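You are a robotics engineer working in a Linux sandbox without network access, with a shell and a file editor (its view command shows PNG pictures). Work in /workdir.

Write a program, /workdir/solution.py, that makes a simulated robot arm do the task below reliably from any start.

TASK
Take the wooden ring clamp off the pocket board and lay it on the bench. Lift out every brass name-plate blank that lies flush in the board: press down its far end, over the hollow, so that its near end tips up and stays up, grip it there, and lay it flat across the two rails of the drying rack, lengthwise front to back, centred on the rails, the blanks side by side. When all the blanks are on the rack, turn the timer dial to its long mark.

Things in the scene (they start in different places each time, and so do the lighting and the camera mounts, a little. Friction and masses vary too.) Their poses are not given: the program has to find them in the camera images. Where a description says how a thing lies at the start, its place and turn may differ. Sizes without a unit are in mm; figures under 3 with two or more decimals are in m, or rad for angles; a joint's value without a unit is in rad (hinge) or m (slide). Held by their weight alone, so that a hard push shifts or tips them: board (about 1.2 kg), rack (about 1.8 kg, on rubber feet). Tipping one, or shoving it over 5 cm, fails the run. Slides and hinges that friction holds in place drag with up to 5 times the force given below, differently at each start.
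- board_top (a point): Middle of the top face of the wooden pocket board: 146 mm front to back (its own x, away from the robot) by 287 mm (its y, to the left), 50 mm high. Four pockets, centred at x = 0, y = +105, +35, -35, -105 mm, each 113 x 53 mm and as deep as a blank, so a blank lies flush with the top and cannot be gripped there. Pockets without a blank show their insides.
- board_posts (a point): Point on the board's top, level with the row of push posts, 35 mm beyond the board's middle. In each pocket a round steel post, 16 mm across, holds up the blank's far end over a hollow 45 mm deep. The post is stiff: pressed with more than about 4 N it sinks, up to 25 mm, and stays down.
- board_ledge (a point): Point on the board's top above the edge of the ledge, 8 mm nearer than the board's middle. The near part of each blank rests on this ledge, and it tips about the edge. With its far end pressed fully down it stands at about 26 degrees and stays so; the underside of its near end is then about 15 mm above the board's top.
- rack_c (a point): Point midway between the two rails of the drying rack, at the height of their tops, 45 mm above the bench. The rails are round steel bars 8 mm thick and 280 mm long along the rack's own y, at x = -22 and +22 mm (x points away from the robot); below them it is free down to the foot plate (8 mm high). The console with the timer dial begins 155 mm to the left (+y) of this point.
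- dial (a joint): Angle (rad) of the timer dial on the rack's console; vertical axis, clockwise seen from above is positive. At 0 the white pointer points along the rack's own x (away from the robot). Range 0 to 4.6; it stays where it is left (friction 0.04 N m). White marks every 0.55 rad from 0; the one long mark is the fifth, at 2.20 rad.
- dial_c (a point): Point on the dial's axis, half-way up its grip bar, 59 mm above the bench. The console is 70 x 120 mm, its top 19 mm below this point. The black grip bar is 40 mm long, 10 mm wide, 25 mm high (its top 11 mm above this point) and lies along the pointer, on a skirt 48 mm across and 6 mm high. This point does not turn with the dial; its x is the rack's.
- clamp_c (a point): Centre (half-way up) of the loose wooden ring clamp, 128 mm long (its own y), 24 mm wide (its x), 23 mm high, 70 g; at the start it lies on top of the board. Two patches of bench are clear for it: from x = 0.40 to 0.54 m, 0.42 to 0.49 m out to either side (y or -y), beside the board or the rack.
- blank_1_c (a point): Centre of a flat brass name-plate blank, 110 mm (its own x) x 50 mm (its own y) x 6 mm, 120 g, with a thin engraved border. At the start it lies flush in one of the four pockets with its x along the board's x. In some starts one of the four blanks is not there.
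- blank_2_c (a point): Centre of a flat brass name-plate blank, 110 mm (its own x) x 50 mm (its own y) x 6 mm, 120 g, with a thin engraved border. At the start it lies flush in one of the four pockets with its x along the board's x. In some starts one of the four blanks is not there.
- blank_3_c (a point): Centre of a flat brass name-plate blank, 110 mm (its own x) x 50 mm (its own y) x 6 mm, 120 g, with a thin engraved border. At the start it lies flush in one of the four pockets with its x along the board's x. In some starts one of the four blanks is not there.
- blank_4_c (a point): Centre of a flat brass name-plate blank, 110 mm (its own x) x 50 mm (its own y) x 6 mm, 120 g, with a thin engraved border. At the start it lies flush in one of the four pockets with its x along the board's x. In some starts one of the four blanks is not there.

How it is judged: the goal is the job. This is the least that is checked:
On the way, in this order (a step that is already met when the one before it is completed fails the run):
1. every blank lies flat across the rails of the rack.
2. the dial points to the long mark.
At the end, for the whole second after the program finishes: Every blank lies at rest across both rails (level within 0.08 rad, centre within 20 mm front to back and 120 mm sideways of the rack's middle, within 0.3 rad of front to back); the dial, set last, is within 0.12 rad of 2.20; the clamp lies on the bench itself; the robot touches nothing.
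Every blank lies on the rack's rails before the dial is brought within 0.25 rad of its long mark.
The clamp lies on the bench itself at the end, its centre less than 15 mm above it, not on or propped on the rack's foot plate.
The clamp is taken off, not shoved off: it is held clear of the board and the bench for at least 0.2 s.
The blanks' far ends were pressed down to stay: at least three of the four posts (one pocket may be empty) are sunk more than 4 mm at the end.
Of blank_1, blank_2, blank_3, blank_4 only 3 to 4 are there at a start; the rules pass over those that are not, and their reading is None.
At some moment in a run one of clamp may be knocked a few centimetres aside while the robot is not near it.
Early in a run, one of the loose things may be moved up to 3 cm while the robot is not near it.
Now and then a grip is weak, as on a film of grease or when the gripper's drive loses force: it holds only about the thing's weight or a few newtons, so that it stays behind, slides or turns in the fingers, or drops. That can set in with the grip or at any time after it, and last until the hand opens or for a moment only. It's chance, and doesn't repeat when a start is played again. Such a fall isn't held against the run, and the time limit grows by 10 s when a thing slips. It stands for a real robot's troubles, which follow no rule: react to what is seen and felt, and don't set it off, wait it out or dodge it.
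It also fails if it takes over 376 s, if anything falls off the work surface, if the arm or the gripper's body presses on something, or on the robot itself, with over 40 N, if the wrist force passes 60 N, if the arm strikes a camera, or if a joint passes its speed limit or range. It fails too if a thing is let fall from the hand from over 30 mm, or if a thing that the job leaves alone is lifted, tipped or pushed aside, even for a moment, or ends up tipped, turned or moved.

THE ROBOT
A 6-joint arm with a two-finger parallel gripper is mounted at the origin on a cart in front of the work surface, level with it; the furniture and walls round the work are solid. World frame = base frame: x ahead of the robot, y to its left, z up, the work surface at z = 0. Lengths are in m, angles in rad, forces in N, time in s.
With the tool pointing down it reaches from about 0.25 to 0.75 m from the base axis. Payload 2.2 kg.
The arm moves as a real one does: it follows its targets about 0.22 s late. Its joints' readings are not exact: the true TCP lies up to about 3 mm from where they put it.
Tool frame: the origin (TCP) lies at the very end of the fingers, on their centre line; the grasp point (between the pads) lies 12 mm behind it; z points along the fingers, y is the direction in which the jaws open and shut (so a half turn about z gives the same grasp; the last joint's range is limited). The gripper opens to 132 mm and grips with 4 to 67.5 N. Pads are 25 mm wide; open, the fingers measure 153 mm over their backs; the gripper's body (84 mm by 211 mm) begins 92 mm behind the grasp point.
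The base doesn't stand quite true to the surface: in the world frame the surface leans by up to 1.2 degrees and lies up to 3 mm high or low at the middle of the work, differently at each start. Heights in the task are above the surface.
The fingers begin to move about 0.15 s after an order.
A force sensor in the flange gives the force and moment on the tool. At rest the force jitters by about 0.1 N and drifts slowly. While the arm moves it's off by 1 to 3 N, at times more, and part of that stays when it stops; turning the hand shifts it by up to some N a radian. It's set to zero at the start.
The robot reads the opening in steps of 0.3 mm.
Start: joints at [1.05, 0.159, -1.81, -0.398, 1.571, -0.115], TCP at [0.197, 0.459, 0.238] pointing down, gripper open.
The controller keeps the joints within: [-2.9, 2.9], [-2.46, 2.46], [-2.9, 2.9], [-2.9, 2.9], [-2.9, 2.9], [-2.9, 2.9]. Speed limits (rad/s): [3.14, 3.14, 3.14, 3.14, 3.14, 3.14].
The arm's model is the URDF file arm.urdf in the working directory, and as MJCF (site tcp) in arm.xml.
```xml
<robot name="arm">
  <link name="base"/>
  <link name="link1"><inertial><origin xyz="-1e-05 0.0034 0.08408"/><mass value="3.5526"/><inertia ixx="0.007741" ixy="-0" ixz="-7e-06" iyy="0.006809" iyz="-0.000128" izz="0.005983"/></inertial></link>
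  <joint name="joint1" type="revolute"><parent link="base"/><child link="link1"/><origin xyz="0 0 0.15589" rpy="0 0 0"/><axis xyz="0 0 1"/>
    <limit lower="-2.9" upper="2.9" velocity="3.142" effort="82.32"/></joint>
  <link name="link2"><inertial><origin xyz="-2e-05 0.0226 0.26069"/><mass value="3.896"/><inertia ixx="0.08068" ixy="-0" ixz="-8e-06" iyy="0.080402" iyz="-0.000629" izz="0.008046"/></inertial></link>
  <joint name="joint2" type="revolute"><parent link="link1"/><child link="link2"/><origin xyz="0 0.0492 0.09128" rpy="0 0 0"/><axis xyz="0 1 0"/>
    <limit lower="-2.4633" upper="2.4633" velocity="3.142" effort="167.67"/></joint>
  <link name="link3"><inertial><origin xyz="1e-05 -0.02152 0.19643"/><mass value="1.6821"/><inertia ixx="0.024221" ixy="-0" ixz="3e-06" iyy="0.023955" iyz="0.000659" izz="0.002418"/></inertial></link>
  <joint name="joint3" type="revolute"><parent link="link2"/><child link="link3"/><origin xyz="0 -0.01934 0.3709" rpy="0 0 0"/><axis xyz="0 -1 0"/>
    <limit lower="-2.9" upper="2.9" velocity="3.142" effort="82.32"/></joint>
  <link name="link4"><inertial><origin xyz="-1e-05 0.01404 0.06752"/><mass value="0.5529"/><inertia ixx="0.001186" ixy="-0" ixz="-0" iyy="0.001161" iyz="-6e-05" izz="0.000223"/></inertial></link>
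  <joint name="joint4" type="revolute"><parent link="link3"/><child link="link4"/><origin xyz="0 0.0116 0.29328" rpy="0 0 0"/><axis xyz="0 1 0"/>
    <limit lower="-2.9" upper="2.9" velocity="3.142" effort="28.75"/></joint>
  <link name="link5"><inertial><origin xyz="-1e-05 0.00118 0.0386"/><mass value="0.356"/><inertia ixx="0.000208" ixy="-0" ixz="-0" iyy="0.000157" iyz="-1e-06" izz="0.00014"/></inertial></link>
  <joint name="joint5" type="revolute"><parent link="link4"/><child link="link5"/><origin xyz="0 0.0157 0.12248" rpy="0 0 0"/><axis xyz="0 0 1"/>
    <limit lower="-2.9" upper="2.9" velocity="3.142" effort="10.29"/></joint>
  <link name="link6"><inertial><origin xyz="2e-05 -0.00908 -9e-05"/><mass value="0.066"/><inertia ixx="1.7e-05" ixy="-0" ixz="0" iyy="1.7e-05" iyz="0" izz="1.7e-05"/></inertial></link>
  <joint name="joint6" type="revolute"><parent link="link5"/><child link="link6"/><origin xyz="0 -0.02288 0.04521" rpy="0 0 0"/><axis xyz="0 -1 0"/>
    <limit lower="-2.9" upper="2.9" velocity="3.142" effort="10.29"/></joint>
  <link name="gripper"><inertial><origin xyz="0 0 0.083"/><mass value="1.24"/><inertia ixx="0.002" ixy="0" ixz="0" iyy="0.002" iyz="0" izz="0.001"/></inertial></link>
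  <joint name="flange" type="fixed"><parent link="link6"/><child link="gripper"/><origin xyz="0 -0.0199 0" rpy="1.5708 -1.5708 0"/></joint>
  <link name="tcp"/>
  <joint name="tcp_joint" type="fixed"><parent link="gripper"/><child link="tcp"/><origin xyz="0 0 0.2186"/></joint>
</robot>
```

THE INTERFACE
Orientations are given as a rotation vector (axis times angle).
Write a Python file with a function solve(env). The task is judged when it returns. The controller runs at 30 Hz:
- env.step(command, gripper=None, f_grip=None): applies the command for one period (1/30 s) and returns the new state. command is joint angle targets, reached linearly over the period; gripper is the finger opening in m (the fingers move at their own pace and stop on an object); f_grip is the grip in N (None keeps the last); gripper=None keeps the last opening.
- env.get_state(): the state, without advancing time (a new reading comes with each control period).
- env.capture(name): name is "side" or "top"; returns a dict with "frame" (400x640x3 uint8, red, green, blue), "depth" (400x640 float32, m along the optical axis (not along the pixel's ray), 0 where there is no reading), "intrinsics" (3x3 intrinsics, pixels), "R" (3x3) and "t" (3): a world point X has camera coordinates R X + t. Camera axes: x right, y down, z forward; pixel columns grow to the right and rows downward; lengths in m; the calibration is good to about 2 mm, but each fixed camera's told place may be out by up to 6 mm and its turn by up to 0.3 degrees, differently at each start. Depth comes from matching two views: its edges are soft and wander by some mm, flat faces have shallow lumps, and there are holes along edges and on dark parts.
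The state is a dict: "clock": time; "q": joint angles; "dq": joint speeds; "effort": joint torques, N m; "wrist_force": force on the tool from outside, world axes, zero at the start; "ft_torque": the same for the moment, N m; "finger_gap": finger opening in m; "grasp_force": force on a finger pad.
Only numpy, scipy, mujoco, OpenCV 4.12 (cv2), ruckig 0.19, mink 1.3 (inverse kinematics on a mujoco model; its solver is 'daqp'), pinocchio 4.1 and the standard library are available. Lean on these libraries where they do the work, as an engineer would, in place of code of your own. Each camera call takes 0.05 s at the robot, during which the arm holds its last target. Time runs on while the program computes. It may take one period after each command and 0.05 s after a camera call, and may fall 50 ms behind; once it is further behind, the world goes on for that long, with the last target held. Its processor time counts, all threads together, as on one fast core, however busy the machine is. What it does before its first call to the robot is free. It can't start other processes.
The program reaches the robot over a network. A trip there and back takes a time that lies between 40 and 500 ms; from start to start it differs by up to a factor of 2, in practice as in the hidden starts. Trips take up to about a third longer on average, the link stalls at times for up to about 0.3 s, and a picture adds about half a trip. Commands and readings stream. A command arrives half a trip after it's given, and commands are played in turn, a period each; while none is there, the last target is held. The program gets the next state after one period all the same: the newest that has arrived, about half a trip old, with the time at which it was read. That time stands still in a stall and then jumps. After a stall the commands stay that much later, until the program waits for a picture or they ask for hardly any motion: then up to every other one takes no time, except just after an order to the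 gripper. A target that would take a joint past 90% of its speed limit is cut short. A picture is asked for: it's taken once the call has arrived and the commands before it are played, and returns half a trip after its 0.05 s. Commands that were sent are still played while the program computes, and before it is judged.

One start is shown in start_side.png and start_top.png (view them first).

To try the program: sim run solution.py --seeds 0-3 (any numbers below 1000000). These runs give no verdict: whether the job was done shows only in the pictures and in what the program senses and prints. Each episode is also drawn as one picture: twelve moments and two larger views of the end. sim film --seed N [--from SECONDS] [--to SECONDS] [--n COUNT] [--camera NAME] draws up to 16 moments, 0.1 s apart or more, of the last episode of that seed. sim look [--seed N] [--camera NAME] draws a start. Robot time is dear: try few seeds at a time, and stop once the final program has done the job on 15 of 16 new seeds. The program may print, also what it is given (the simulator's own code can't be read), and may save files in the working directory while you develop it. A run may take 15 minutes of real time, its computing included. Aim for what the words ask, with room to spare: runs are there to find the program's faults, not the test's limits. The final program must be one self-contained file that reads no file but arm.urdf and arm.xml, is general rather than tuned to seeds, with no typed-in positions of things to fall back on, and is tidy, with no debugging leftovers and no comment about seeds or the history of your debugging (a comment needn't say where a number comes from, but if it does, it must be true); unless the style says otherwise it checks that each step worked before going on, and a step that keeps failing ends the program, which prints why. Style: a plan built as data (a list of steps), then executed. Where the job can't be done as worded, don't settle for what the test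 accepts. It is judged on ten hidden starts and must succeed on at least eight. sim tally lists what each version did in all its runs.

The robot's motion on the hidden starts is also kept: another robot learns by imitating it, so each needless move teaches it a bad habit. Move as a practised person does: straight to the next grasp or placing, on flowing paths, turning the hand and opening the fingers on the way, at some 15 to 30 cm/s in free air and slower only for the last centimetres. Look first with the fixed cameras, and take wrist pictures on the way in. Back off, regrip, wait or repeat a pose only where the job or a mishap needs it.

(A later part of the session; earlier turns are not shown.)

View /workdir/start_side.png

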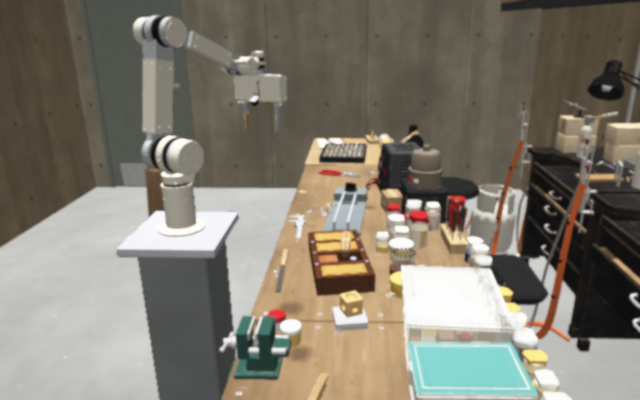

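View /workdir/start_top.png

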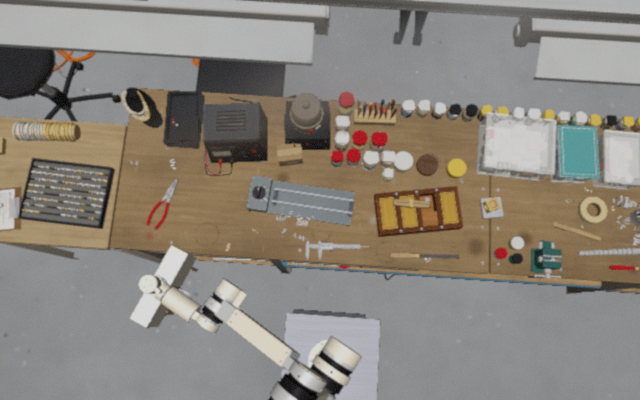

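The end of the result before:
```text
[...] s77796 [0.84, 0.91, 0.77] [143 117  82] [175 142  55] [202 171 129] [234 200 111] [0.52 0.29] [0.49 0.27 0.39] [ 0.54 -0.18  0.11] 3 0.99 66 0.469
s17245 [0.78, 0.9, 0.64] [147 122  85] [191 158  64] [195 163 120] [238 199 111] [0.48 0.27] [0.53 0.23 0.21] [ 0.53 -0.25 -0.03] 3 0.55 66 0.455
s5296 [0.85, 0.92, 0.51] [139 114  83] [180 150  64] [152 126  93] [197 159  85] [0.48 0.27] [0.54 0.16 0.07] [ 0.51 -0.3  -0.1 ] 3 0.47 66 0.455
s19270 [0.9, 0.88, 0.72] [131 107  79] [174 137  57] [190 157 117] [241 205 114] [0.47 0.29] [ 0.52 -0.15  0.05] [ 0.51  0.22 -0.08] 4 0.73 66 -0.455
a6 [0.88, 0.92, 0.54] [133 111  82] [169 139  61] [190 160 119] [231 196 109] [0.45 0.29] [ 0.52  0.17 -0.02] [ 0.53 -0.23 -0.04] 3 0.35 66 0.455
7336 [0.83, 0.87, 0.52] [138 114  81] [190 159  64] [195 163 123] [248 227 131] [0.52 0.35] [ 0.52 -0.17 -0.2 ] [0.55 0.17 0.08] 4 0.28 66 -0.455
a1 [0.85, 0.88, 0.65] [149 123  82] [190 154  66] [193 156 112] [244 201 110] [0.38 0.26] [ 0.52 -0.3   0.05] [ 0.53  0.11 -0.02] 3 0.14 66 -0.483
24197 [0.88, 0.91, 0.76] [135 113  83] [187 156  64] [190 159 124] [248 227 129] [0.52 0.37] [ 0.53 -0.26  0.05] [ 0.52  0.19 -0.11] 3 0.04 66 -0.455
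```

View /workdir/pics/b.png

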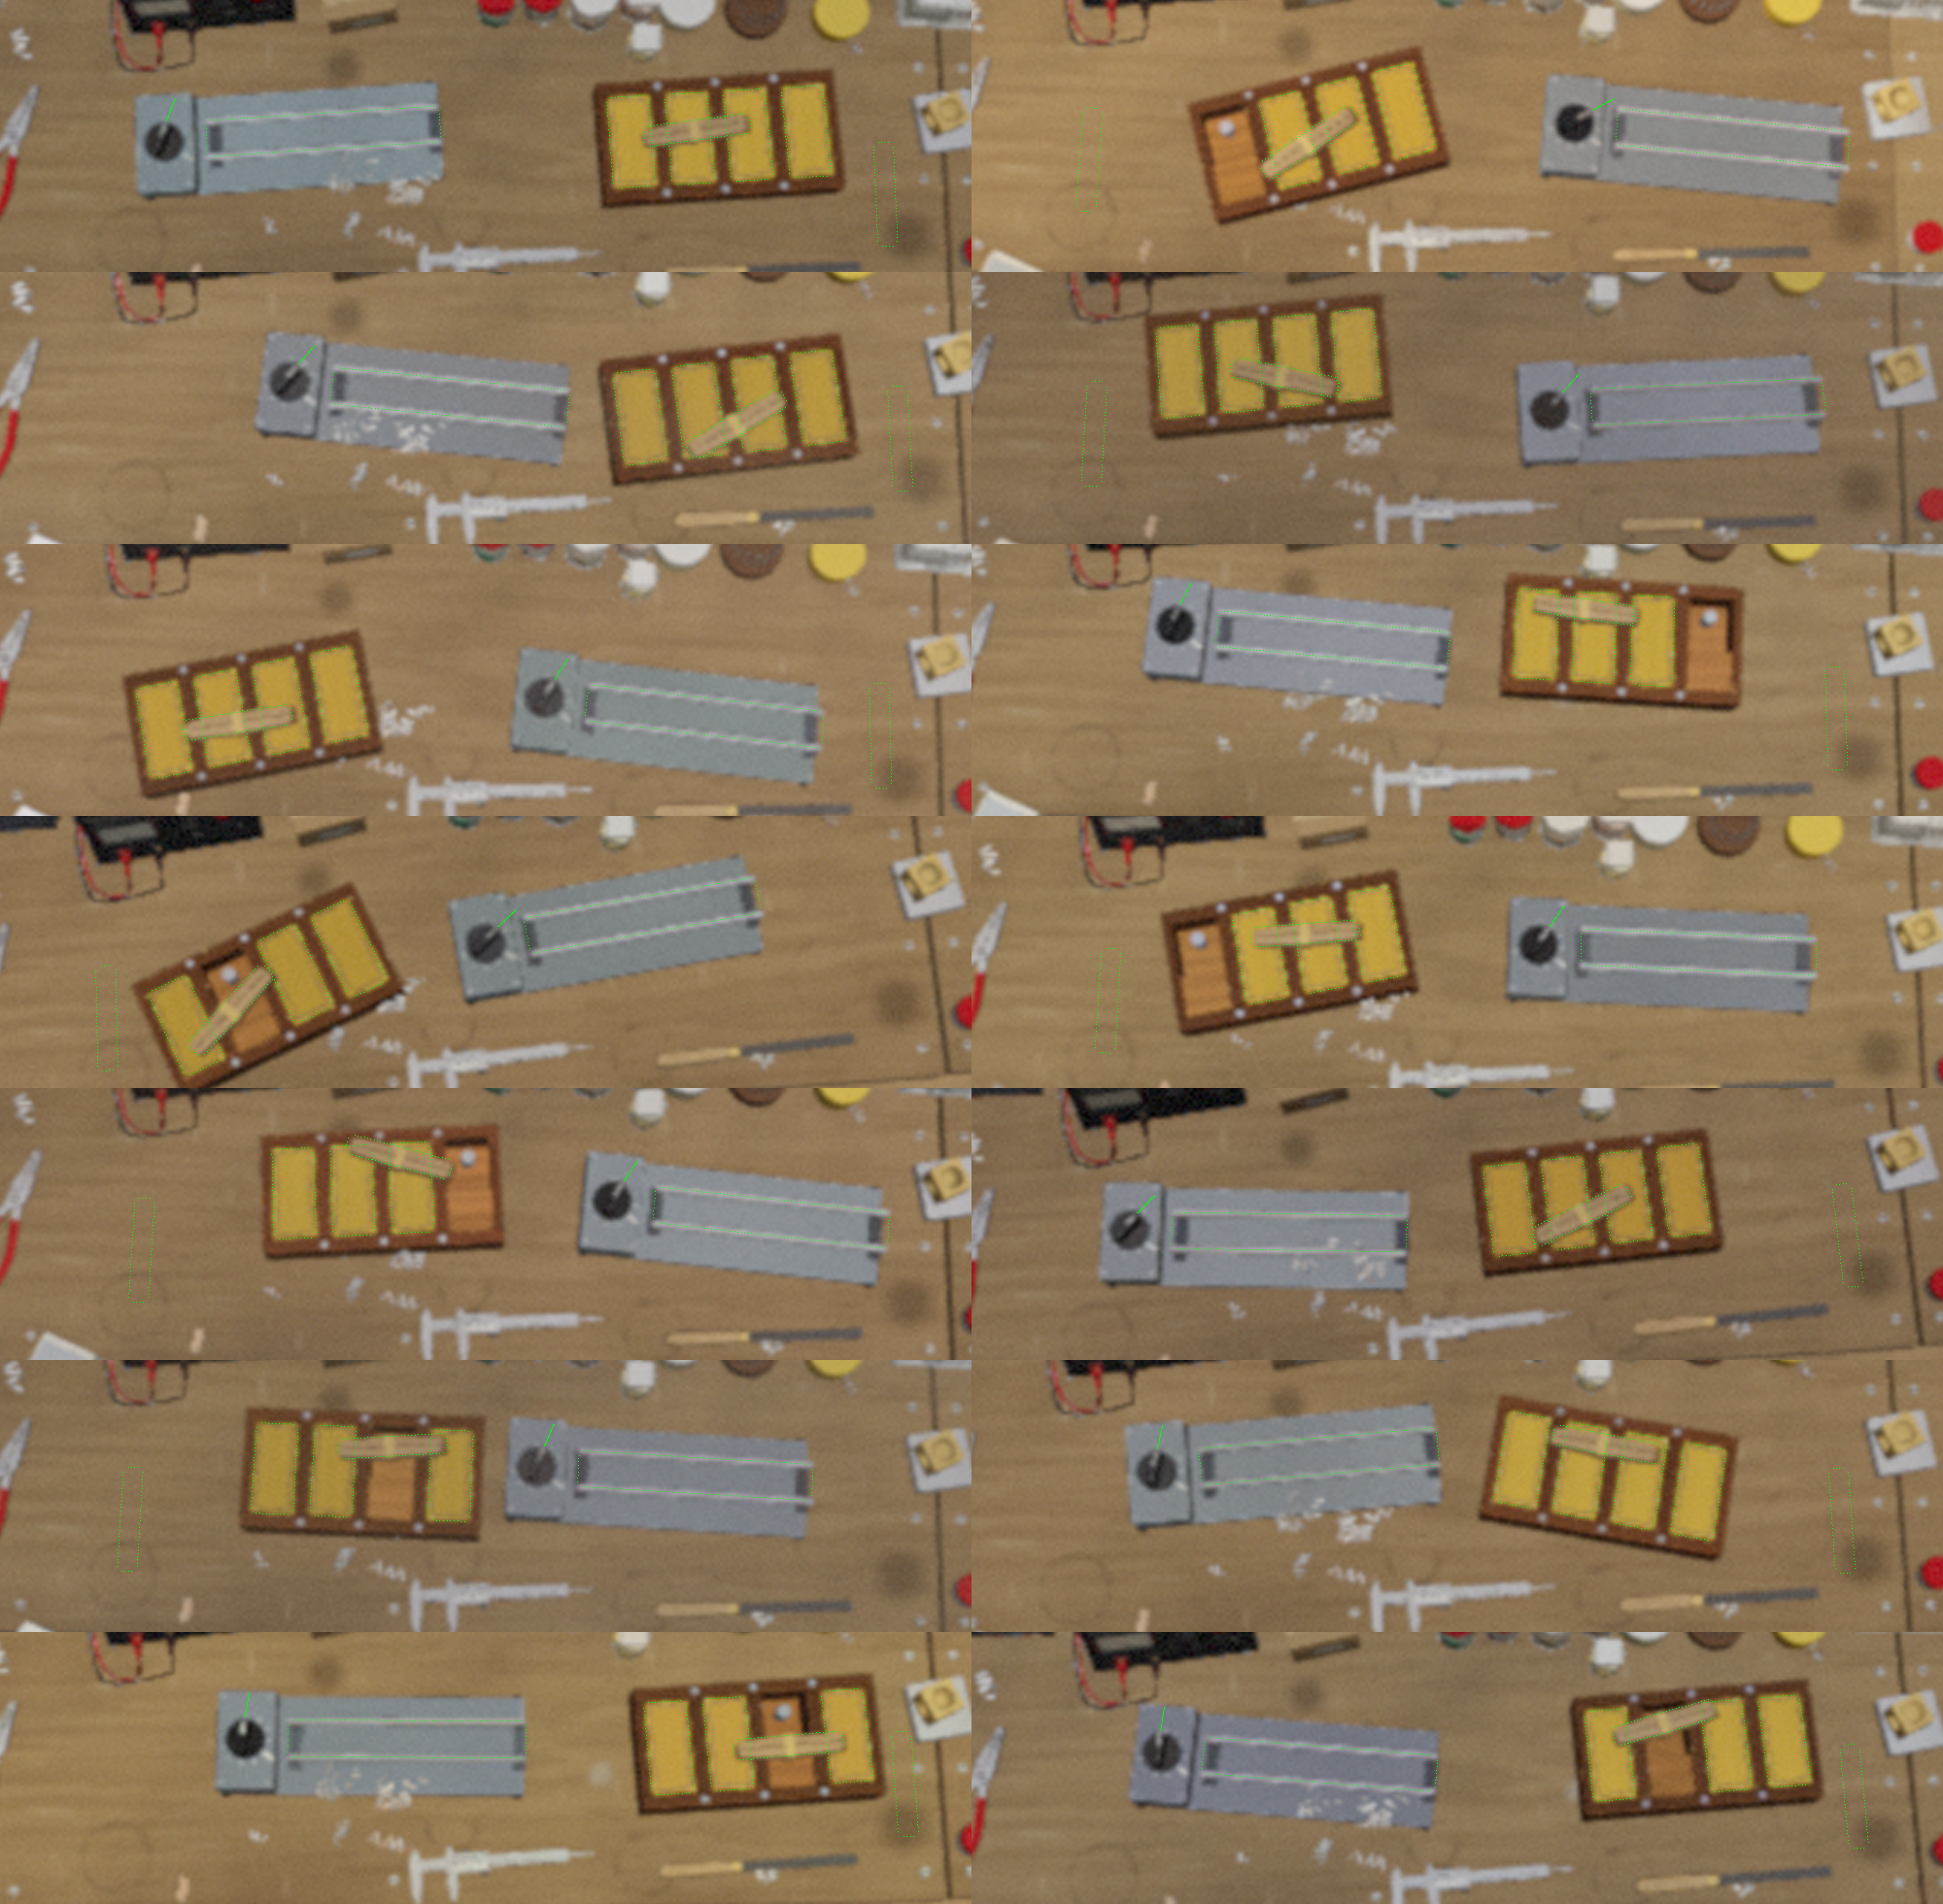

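```bash
cd /workdir; cp data/r_18478.pkl data/r_a0.pkl; cp data/r_45681.pkl data/r_a2.pkl; python - <<'E'
from dev.ed import *
rep("0.038, -0.040, 0.068","0.038, -0.040, 0.070")
rep("= 30, 50, 10, 35","= 15, 50, 10, 35")
rep("CRUISE, CREEP = 0.27, 0.010  # m/s in free air, and when feeling for contact","CRUISE = 0.27  # m/s in free air\nCREEP, SET_DOWN, PROBE = 0.010, 0.007, 0.0035  # m/s onto a post, with a load, with bare fingers")
rep("def feel_down(self, travel):","def feel_down(self, travel, speed):")
rep("(travel / CREEP + 0.9)","(travel / speed + 0.9)");rep("(n + 1) * CREEP","(n + 1) * speed")
rep("self.feel_down(travel)","self.feel_down(travel, SET_DOWN)")
rep("                self.ease_off(touch.position[2])","                self.ease_off(touch.position[2] + 0.001)")
rep("feel_down(doubt + 0.012)","feel_down(doubt + 0.012, CREEP)")
rep('''lifted(down, 0.005),
                  end_speed=CREEP''','''lifted(down, 0.004),
                  end_speed=SET_DOWN''')
rep("set_down(0.015,","set_down(0.012,")
rep("speed=0.06, end_speed=CREEP","speed=0.06, end_speed=SET_DOWN")
rep("lifted(down, doubt), end_speed=CREEP","lifted(down, doubt), end_speed=SET_DOWN")
rep('''lifted(grip, 0.010),
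                  end_speed=CREEP, openings={0: 0.064})
        touch = arm.feel_down(0.015)''','''lifted(grip, 0.007),
                  end_speed=PROBE, openings={0: 0.064})
        touch = arm.feel_down(0.009, PROBE)''')
rep("touch.position[2] + 0.0005","touch.position[2] + 0.001")
rep("openings={0: 0.07})\n            grip","openings={0: 0.08})\n            grip");rep("else 0.07})","else 0.08})")
rep('''        z = point_cloud(self.shot, self.R, self.t)[..., 2]
        known = np.nan_to_num(z, nan=-1.0)
        return np.where(np.isnan(z), cv2.dilate(known, np.ones((5, 5))), known)
''','''        """Each pixel's height above the bench, with small holes filled and the depth's bias removed."""
        z = point_cloud(self.shot, self.R, self.t)[..., 2]
        known = np.nan_to_num(z, nan=-1.0)
        z = np.where(np.isnan(z), cv2.dilate(known, np.ones((5, 5))), known)
        work_area = REACH.draw(self, z, 0.0)
        return z - np.median(work_area[np.abs(work_area) < 0.03])
''')
between("    around = top.patch","\n    def merit","""    depth_bias = np.median((top.depth_beyond(at_height(REACH.xy, 0.0))
                            + REACH.draw(top, top.height, 0.0)))
""")
rep("""    depth_bias = np.median((top.depth_beyond(at_height(REACH.xy, 0.0))
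                            + REACH.draw(top, top.height, 0.0)))
""","")
rep("value, beyond = sample(image, view.project(points)), view.depth_beyond(points)","uv, beyond = view.project(points), view.depth_beyond(points)\n            value = sample(image, uv)")
rep("(beyond + depth_bias) / 0.03","(sample(top.height, uv) - points[..., 2]) / 0.03")
rep("(rgb[..., 2] / dull - 1.25) / 0.5","(rgb[..., 2] / dull - 1.2) / 0.3")
E
python - <<'E'
s=open('dev/wrap.py').read()
s=s.replace("'t%.0f STRAY %s'%(T(),r))","'t%.0f STRAY %s'%(T(),r)+keep(a[0]))").replace("    T=lambda","""    def keep(j):
        w.marks.append(('job',len(w.log),len(w.pics),dict(board=j.board,rack=j.rack,flush=list(j.flush),filled=list(j.filled)),j.bench.R,j.bench.t,j.hand_eye.correction));return ''
    T=lambda""")
open('dev/wrap.py','w').write(s)
E
cat > dev/t3.py <<'E'
import sys;sys.path.insert(0,'.')
from dev.rp import *
import solution,time
out=[];F=solution.find_stray_blank
def spy(views,fresh):
    r=F(views,fresh);row=[]
    for v,f in zip(views,fresh):
        c=tuple(v.project(r[:3]).round());uv=(v.project(body_points(r,outline(BLANK_SIZE,0)[:,0]))-c+30)*5+2
        for im in (v.shot['frame'][...,::-1].copy(),(np.dstack([f,f,v.brass])*200).astype(np.uint8)):
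            im=cv2.resize(cv2.getRectSubPix(im,(61,61),c),None,fx=5,fy=5,interpolation=cv2.INTER_CUBIC)
            for u in uv:cv2.circle(im,tuple(u.round().astype(int)),1,(0,255,0),-1)
            row.append(im)
    out.append(np.hstack([row[0],row[2],row[3]]));return r
solution.find_stray_blank=spy
for n in sys.argv[1:]:
    e,J=job(n);js=[m for m in e.marks if m[0]=='job']
    for k,m in enumerate([m for m in e.marks if m[0]=='locate_blank']):
        i=[i for i,p in enumerate(e.pics) if p[3]==m[1]][0]
        if js:J.__dict__.update(js[k][3]);J.bench.R,J.bench.t,J.hand_eye.correction=js[k][4:]
        elif k==0:
            plan=[s.arguments for s in make_plan(J) if len(s.arguments)==2];d=sum(x[0]=='press_home' and x[1]<m[1] for x in e.marks)
            for j in range(2,6):
                if e.pics[j][0]=='top':e.i=j;J.look()
            J.flush=[p for p,s in plan[d:]];J.filled=[s for p,s in plan[:d-1]]
        e.i=i;v=J.look();t=time.time();b=J.locate_blank(v);print(n,b,J.grip_on_stray(b)[1],round(time.time()-t,2))
out+=[0*out[0]]*(len(out)%2)
cv2.imwrite('pics/a.png',np.vstack([np.hstack(out[k:k+2]) for k in range(0,len(out),2)]))
E
python dev/t3.py a0 a1 a2 a6
```

View /workdir/pics/a.png

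```text
a0 [ 0.5108  0.2448  0.0469 -0.1285  0.1926 -0.0174] [ 0.4816  0.2485  0.051  -0.1285  0.      0.    ] 0.24
a1 [ 0.5185 -0.2034  0.0561 -0.0695 -0.006   0.0261] [ 0.5185 -0.2034  0.0511 -0.0695  0.      0.    ] 0.24
a1 [ 0.5163 -0.2152  0.0556 -0.0373  0.0216  0.0183] [ 0.5163 -0.2152  0.051  -0.0373  0.      0.    ] 0.24
a1 [ 0.5128 -0.233   0.0539 -0.0322  0.036   0.1696] [ 0.5128 -0.233   0.051  -0.0322  0.      0.    ] 0.22
a2 [ 0.5563  0.3727  0.0483  0.0217  0.1693 -0.0441] [0.5366 0.3723 0.051  0.0217 0.     0.    ] 0.24
a6 [ 0.5313 -0.2945  0.0502 -0.0603  0.0118 -0.8255] [ 0.5712 -0.2969  0.0447 -0.0603  0.     -0.6   ] 0.22
a6 [ 0.5395 -0.293   0.0499 -0.1738  0.0029 -0.8275] [ 0.569  -0.2982  0.0448 -0.1738  0.     -0.6   ] 0.25
a6 [ 0.5396 -0.2935  0.0494 -0.2957 -0.0061 -0.8295] [ 0.5683 -0.3023  0.0446 -0.2957  0.     -0.6   ] 0.22
a6 [ 0.5394 -0.2921  0.0498 -0.592  -0.1192 -0.7998] [ 0.5559 -0.3032  0.0472 -0.592   0.     -0.6   ] 0.22
```

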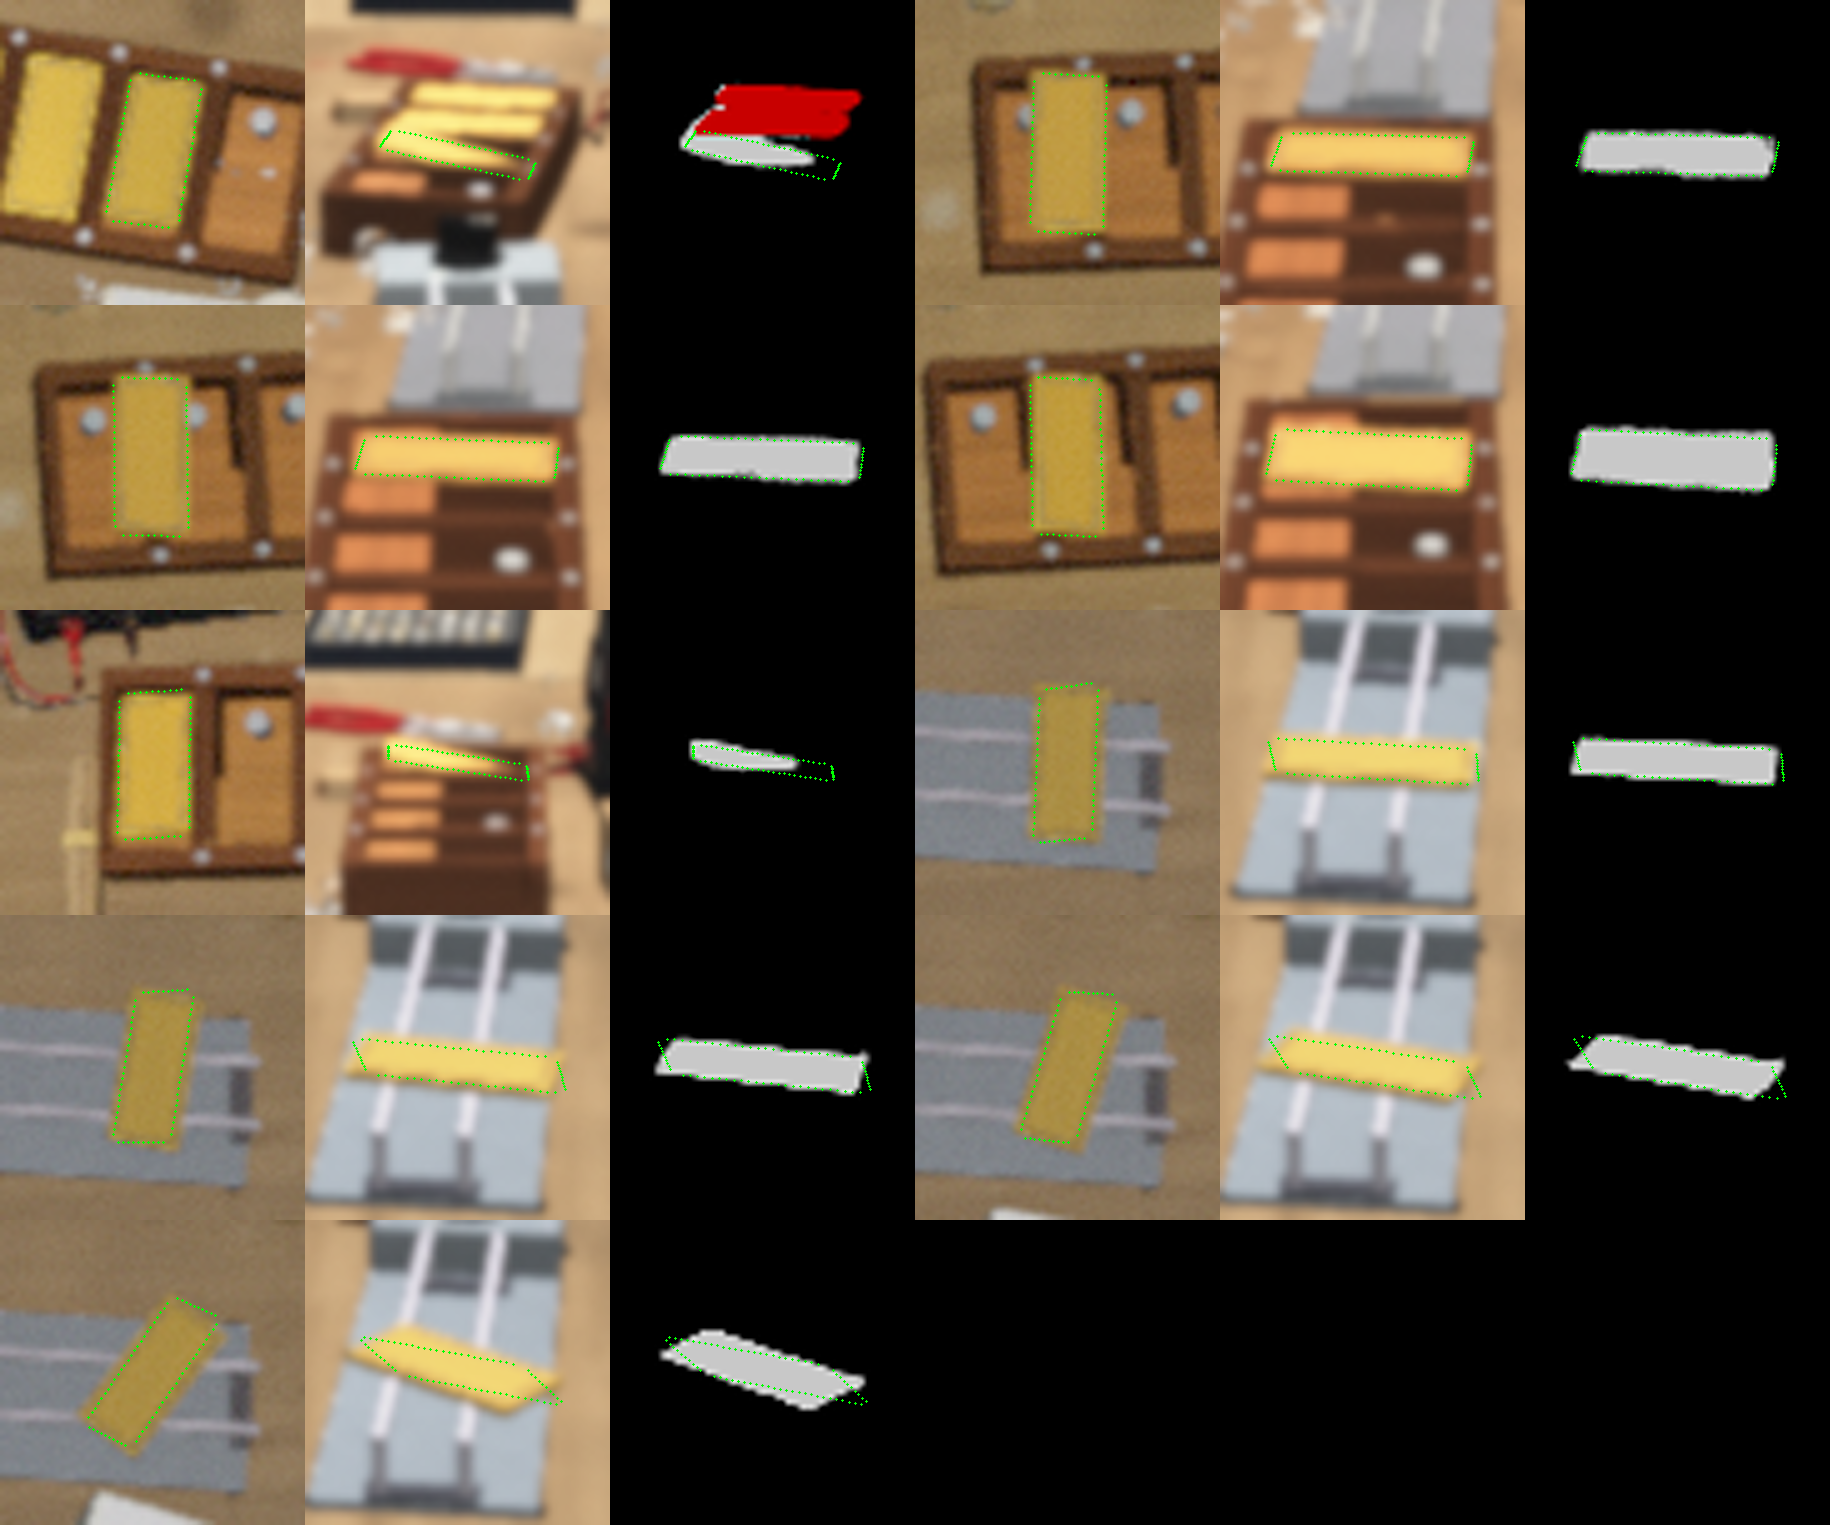

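```bash
cd /workdir; python - <<'E'
from dev.ed import *
between("    # Cross-entropy search","            best = poses",'''    # Cross-entropy search from several starts: different tilts give much the same silhouettes.
    random, found = np.random.default_rng(0), []
    z = max(np.median(top.patch(top.height, flat, (0.03, 0.02), 0.03)), BLANK_THICK)
    for turn, pitch, roll in ((0, 0, 0), (0, 0, -0.8), (0, 0, 0.8), (0, 0.6, 0), (0, -0.6, 0),
                              (np.pi / 2, 1.2, 0), (np.pi / 2, -1.2, 0)):
        mean = np.r_[flat[:2], z, flat[2] + turn, pitch, roll]
        covariance = np.diag([0.008, 0.008, 0.010, 0.15, 0.25, 0.15]) ** 2
        for _ in range(12):
            poses = random.multivariate_normal(mean, covariance, 150)
''')
rep("[-30:]]","[-20:]]")
rep("def find_stray_blank(views, fresh)","def find_stray_blank(views, fresh, board)");rep("= find_stray_blank(views, fresh)","= find_stray_blank(views, fresh, self.board)")
between("        total = -100","    # Cross-entropy",'''        in_bench = np.maximum(BLANK_THICK / 2 - points[..., 2].min(axis=1), 0)
        total = -50 * in_bench - 0.1 * np.abs(poses[:, 5])
        for view, image in zip(views, evidence):
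            ray = np.r_[flat[:2], 0.03] + view.R.T @ view.t
            area = np.abs(ray / np.linalg.norm(ray) @ axes) @ face_areas
            uv, hidden = view.project(points), view.depth_beyond(points) < -0.04
            value = sample(image, uv)
            if view is top:
                value -= np.minimum(((sample(top.height, uv) - points[..., 2]) / 0.03) ** 2, 0.5)
            else:
                hidden |= covers(board, BOARD_SIZE, points) & (points[..., 2] < BOARD_TOP - 0.004)
            total += area * np.where(hidden, np.maximum(value, -0.05), value).mean(axis=1)
        return total

''')
rep("\n    def merit(","    face_areas = np.r_[BLANK_THICK / np.array(BLANK_SIZE), 1]\n\n    def merit(")
s=open('dev/wrap.py').read().replace("else:g=s.gap+kind","elif s.k/30<a+.2:g=s.gap+kind");open('dev/wrap.py','w').write(s)
E
sed -i 's/(views,fresh):$/(views,fresh,*a):/; s/r=F(views,fresh)/r=F(views,fresh,*a)/; s/zip(views,fresh,\*a)/zip(views,fresh)/' dev/t3.py; python dev/t3.py a0 a1 a2 a6
./go 6-9 "{1:(.012,1.2,9),3:('weak',1.0,1.4),5:(.004,1.5,9)}"
```

```text
a0 [ 0.5113  0.2443  0.047  -0.1489  0.169   0.003 ] [ 0.4821  0.2487  0.051  -0.1489  0.      0.    ] 0.35
a1 [ 0.5184 -0.2033  0.0561 -0.0668 -0.0002  0.0118] [ 0.5184 -0.2033  0.0511 -0.0668  0.      0.    ] 0.35
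a1 [ 0.5162 -0.2153  0.0557 -0.0342  0.0251  0.0109] [ 0.5162 -0.2153  0.051  -0.0342  0.      0.    ] 0.34
a1 [ 0.5128 -0.2326  0.0538 -0.0343  0.0383  0.1564] [ 0.5128 -0.2326  0.051  -0.0343  0.      0.    ] 0.34
a2 [0.5568 0.3738 0.0463 0.0146 0.2091 0.0255] [0.5275 0.3733 0.051  0.0146 0.     0.    ] 0.34
a6 [ 0.5319 -0.2952  0.0505 -0.0728 -0.0076 -0.8184] [ 0.5718 -0.2981  0.0458 -0.0728  0.     -0.6   ] 0.35
a6 [ 0.5403 -0.2933  0.0502 -0.1594  0.0051 -0.8251] [ 0.5699 -0.2981  0.045  -0.1594  0.     -0.6   ] 0.37
a6 [ 0.5404 -0.2935  0.0497 -0.2924 -0.0155 -0.8236] [ 0.5691 -0.3021  0.0451 -0.2924  0.     -0.6   ] 0.36
a6 [ 0.5361 -0.2873  0.0485 -0.6647 -0.0231 -0.0685] [ 0.5361 -0.2873  0.046  -0.6647  0.      0.    ] 0.35
seed 6: ran (78.42 s, 1.12 s of it while the program computed)
  peaks : {'wrist_N': 26.98, 'joint_speed': 0.43}
  printed:
    lay the clamp on the bench, attempt 1: the clamp slipped from the fingers
    lay blank 3 on the rack, attempt 1: the blank slipped from the fingers
    lay blank 3 on the rack, attempt 2: the blank is not seen lying squarely on the rails
    done
    clamp[0.552 0.134 0.077 0.05 ]; clamp[0.552 0.134 0.067 0.05 ]; t11 back dial=0.35 rack[ 0.5297 -0.2275 -0.0406] board[ 0.0001 -0.0002  0.0003]; clamp[ 0.485  0.414 -1.122  0.   ]; t17 z=9.4; t21 z=53.4; depth=10.1; droop=6; t30 z=45.2; t34 z=50.3; depth=10.4; droop=0; t43 z=44.2; t47 z=49.9; depth=10.2; t55 back dial=0.33 rack[ 0.5288 -0.2277 -0.04  ] board[-0.0012 -0.0004 -0.0109]; t56 STRAY [0.5299 0.0301 0.0515 0.0556 0.0095 0.1569]; GRIP [0.5299 0.0301 0.051  0.0556 0.     0.    ]; t61 z=None; t66 z=44.7; t69 back dial=0.36 rack[ 0.5297 -0.2282 -0.0393] board[-0.0012 -0.0004 -0.0109]; t77 back dial=2.19 rack[ 0.5294 -0.2284 -0.0382] board[-0.0012 -0.0004 -0.0109]
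    saved data/r_68924.pkl
seed 7: ran (106.68 s, 1.73 s of it while the program computed)
  peaks : {'wrist_N': 22.47, 'joint_speed': 0.75}
  printed:
    lay the clamp on the bench, attempt 1: the clamp slipped from the fingers
    lay the clamp on the bench, attempt 2: the clamp slipped from the fingers
    the blank has swung down 90 degrees in the fingers
    lay blank 1 on the rack, attempt 1: the blank is not seen lying squarely on the rails
    lay blank 2 on the rack, attempt 1: the blank slipped from the fingers
    lay blank 2 on the rack, attempt 2: the blank is not seen lying squarely on the rails
    done
    clamp[ 0.553 -0.166 -0.208  0.05 ]; clamp[ 0.553 -0.166 -0.19   0.05 ]; t11 back dial=0.26 rack[0.5491 0.1702 0.0767] board[0.0004 0.     0.0028]; clamp[ 0.495 -0.412 -1.431  0.   ]; t17 back dial=0.27 rack[0.549  0.1702 0.0761] board[0.0001 0.0003 0.0022]; clamp[ 0.462 -0.39  -1.429  0.   ]; t22 z=9.5; t26 z=53.0; depth=10.3; droop=90; t38 z=None; t40 back dial=0.25 rack[0.5498 0.1699 0.0742] board[-0.0005  0.0004  0.0053]; t41 STRAY [0.5203 0.2752 0.0496 0.2796 0.7475 0.1089]; GRIP [0.5203 0.2752 0.0482 0.2796 0.1475 0.    ]; t46 z=None; t50 z=49.1; t54 z=50.3; depth=10.8; t61 back dial=0.24 rack[0.5497 0.1695 0.0744] board[ 0.0003  0.     -0.0031]; t62 STRAY [ 0.4583  0.1178  0.006   0.1202 -0.0237 -0.0052]; GRIP [0.4583 0.1178 0.001  0.1202 0.     0.    ]; t66 z=-0.0; t71 z=42.1; t74 back dial=0.22 rack[0.5499 0.1691 0.0726] board[-0.001  -0.0002  0.0093]; t77 z=50.1; depth=10.6; droop=4; t85 z=42.6; t89 z=50.4; depth=10.8; droop=0; t97 z=43.9; t105 back dial=2.18 rack[0.5496 0.1697 0.0772] board[ 0.0002  0.0019 -0.0031]
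    saved data/r_7336.pkl
seed 8: ran (107.82 s, 2.09 s of it while the program computed)
  peaks : {'wrist_N': 26.81, 'joint_speed': 0.62}
  printed:
    lay the clamp on the bench, attempt 1: the clamp slipped from the fingers
    lay the clamp on the bench, attempt 2: the clamp slipped from the fingers
    the blank has swung down 90 degrees in the fingers
    lay blank 1 on the rack, attempt 1: the blank is not seen lying squarely on the rails
    lay blank 1 on the rack, attempt 2: the blank slipped from the fingers
    lay blank 1 on the rack, attempt 3: the blank slipped from the fingers
    lay blank 1 on the rack, attempt 4: the blank is not seen lying squarely on the rails
    done
    clamp[0.488 0.225 0.386 0.05 ]; clamp[0.488 0.224 0.388 0.05 ]; t10 back dial=0.20 rack[ 0.5024 -0.254  -0.0333] board[-0.0002 -0.0002  0.0015]; clamp[ 0.498  0.319 -0.565  0.05 ]; t16 back dial=0.20 rack[ 0.5024 -0.2542 -0.0328] board[-0.0001 -0.0002  0.0017]; clamp[ 0.494  0.318 -0.565  0.05 ]; t23 z=9.7; t27 z=51.6; depth=10.0; droop=90; t37 z=58.2; t39 back dial=0.21 rack[ 0.5022 -0.2539 -0.033 ] board[-0.0008 -0.0006 -0.0066]; t40 STRAY [ 0.5828 -0.3233  0.0093 -0.0177  0.1133 -0.0004]; GRIP [ 0.5828 -0.3233  0.0043 -0.0177  0.      0.    ]; t45 z=None; t49 back dial=0.22 rack[ 0.5031 -0.254  -0.0312] board[-0.0004 -0.0003 -0.0057]; t50 STRAY [ 0.5825 -0.3197  0.0095 -0.0023  0.1102 -0.0053]; GRIP [ 0.5825 -0.3197  0.0045 -0.0023  0.      0.    ]; t55 z=None; t61 back dial=0.24 rack[ 0.4971 -0.2534 -0.0585] board[-0.0003 -0.0004 -0.0035]; t61 STRAY [ 0.4283 -0.3117  0.0288 -0.0937 -0.485   0.0183]; GRIP [ 0.4283 -0.3117  0.0238 -0.0937 -0.235   0.    ]; t66 z=None; t70 z=48.5; t73 back dial=0.21 rack[ 0.4974 -0.2534 -0.0566] board[-0.0001 -0.0003 -0.0055]; t77 z=50.1; depth=10.5; droop=0; t85 z=43.9; t90 z=49.6; depth=10.0; droop=0; t99 z=43.5; t106 back dial=2.19 rack[ 0.4968 -0.2526 -0.0541] board[-0.0005 -0.0001 -0.0049]
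    saved data/r_76112.pkl
seed 9: ran (81.46 s, 2.02 s of it while the program computed)
  peaks : {'wrist_N': 51.64, 'joint_speed': 0.29}
  printed:
    lay the clamp on the bench, attempt 1: the clamp slipped from the fingers
    the blank has swung down 90 degrees in the fingers
    lay blank 3 on the rack, attempt 1: the blank slipped from the fingers
    lay blank 3 on the rack, attempt 2: the fingers missed the blank
    lay blank 3 on the rack, attempt 3: the fingers missed the blank
    lay blank 3 on the rack, attempt 4: the fingers missed the blank
    lay blank 3 on the rack, attempt 5: the fingers missed the blank
    stopped: could not lay blank 3 on the rack in 5 attempts
    clamp[ 0.522 -0.099 -0.023  0.05 ]; clamp[ 0.522 -0.099 -0.019  0.05 ]; t10 back dial=0.64 rack[0.5515 0.2594 0.099 ] board[-0.0006  0.001  -0.0022]; clamp[ 0.505 -0.271 -0.73   0.05 ]; t16 z=10.1; t21 z=51.2; depth=9.6; droop=90; t32 z=43.7; t36 z=50.2; depth=9.7; droop=2; t44 z=42.3; t48 z=50.0; depth=9.4; t56 back dial=0.63 rack[0.5513 0.2591 0.0998] board[-0.0039  0.0075  0.0052]; t56 STRAY [0.55   0.0774 0.0038 0.0222 0.0016 0.0026]; GRIP [0.52   0.0768 0.0048 0.0222 0.     0.    ]; t60 z=8.5; t63 back dial=0.63 rack[0.5512 0.2595 0.1006] board[-0.0039  0.0078  0.0034]; t64 STRAY [ 0.5492  0.0776  0.005   0.0125  0.0174 -0.0337]; GRIP [0.5892 0.0781 0.001  0.0125 0.     0.    ]; t66 z=55.4; t69 back dial=0.62 rack[0.554  0.2596 0.1137] board[-0.0043  0.0079 -0.0013]; t70 STRAY [ 0.5496  0.0774  0.0055  0.0075  0.0335 -0.0169]; GRIP [0.5896 0.0777 0.001  0.0075 0.     0.    ]; t72 z=13.8; t76 back dial=0.61 rack[0.5543 0.2599 0.1155] board[-0.0025  0.008  -0.0099]; t76 STRAY [ 0.5501  0.0773  0.0047  0.0143  0.0112 -0.0246]; GRIP [0.5901 0.0779 0.001  0.0143 0.     0.    ]; t79 z=13.2
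    saved data/r_1372.pkl
seed 6 drawn, picture: /workdir/pics/film_42_6.png
seed 7 drawn, picture: /workdir/pics/film_42_7.png
seed 8 drawn, picture: /workdir/pics/film_42_8.png
seed 9 drawn, picture: /workdir/pics/film_42_9.png
4 run
```

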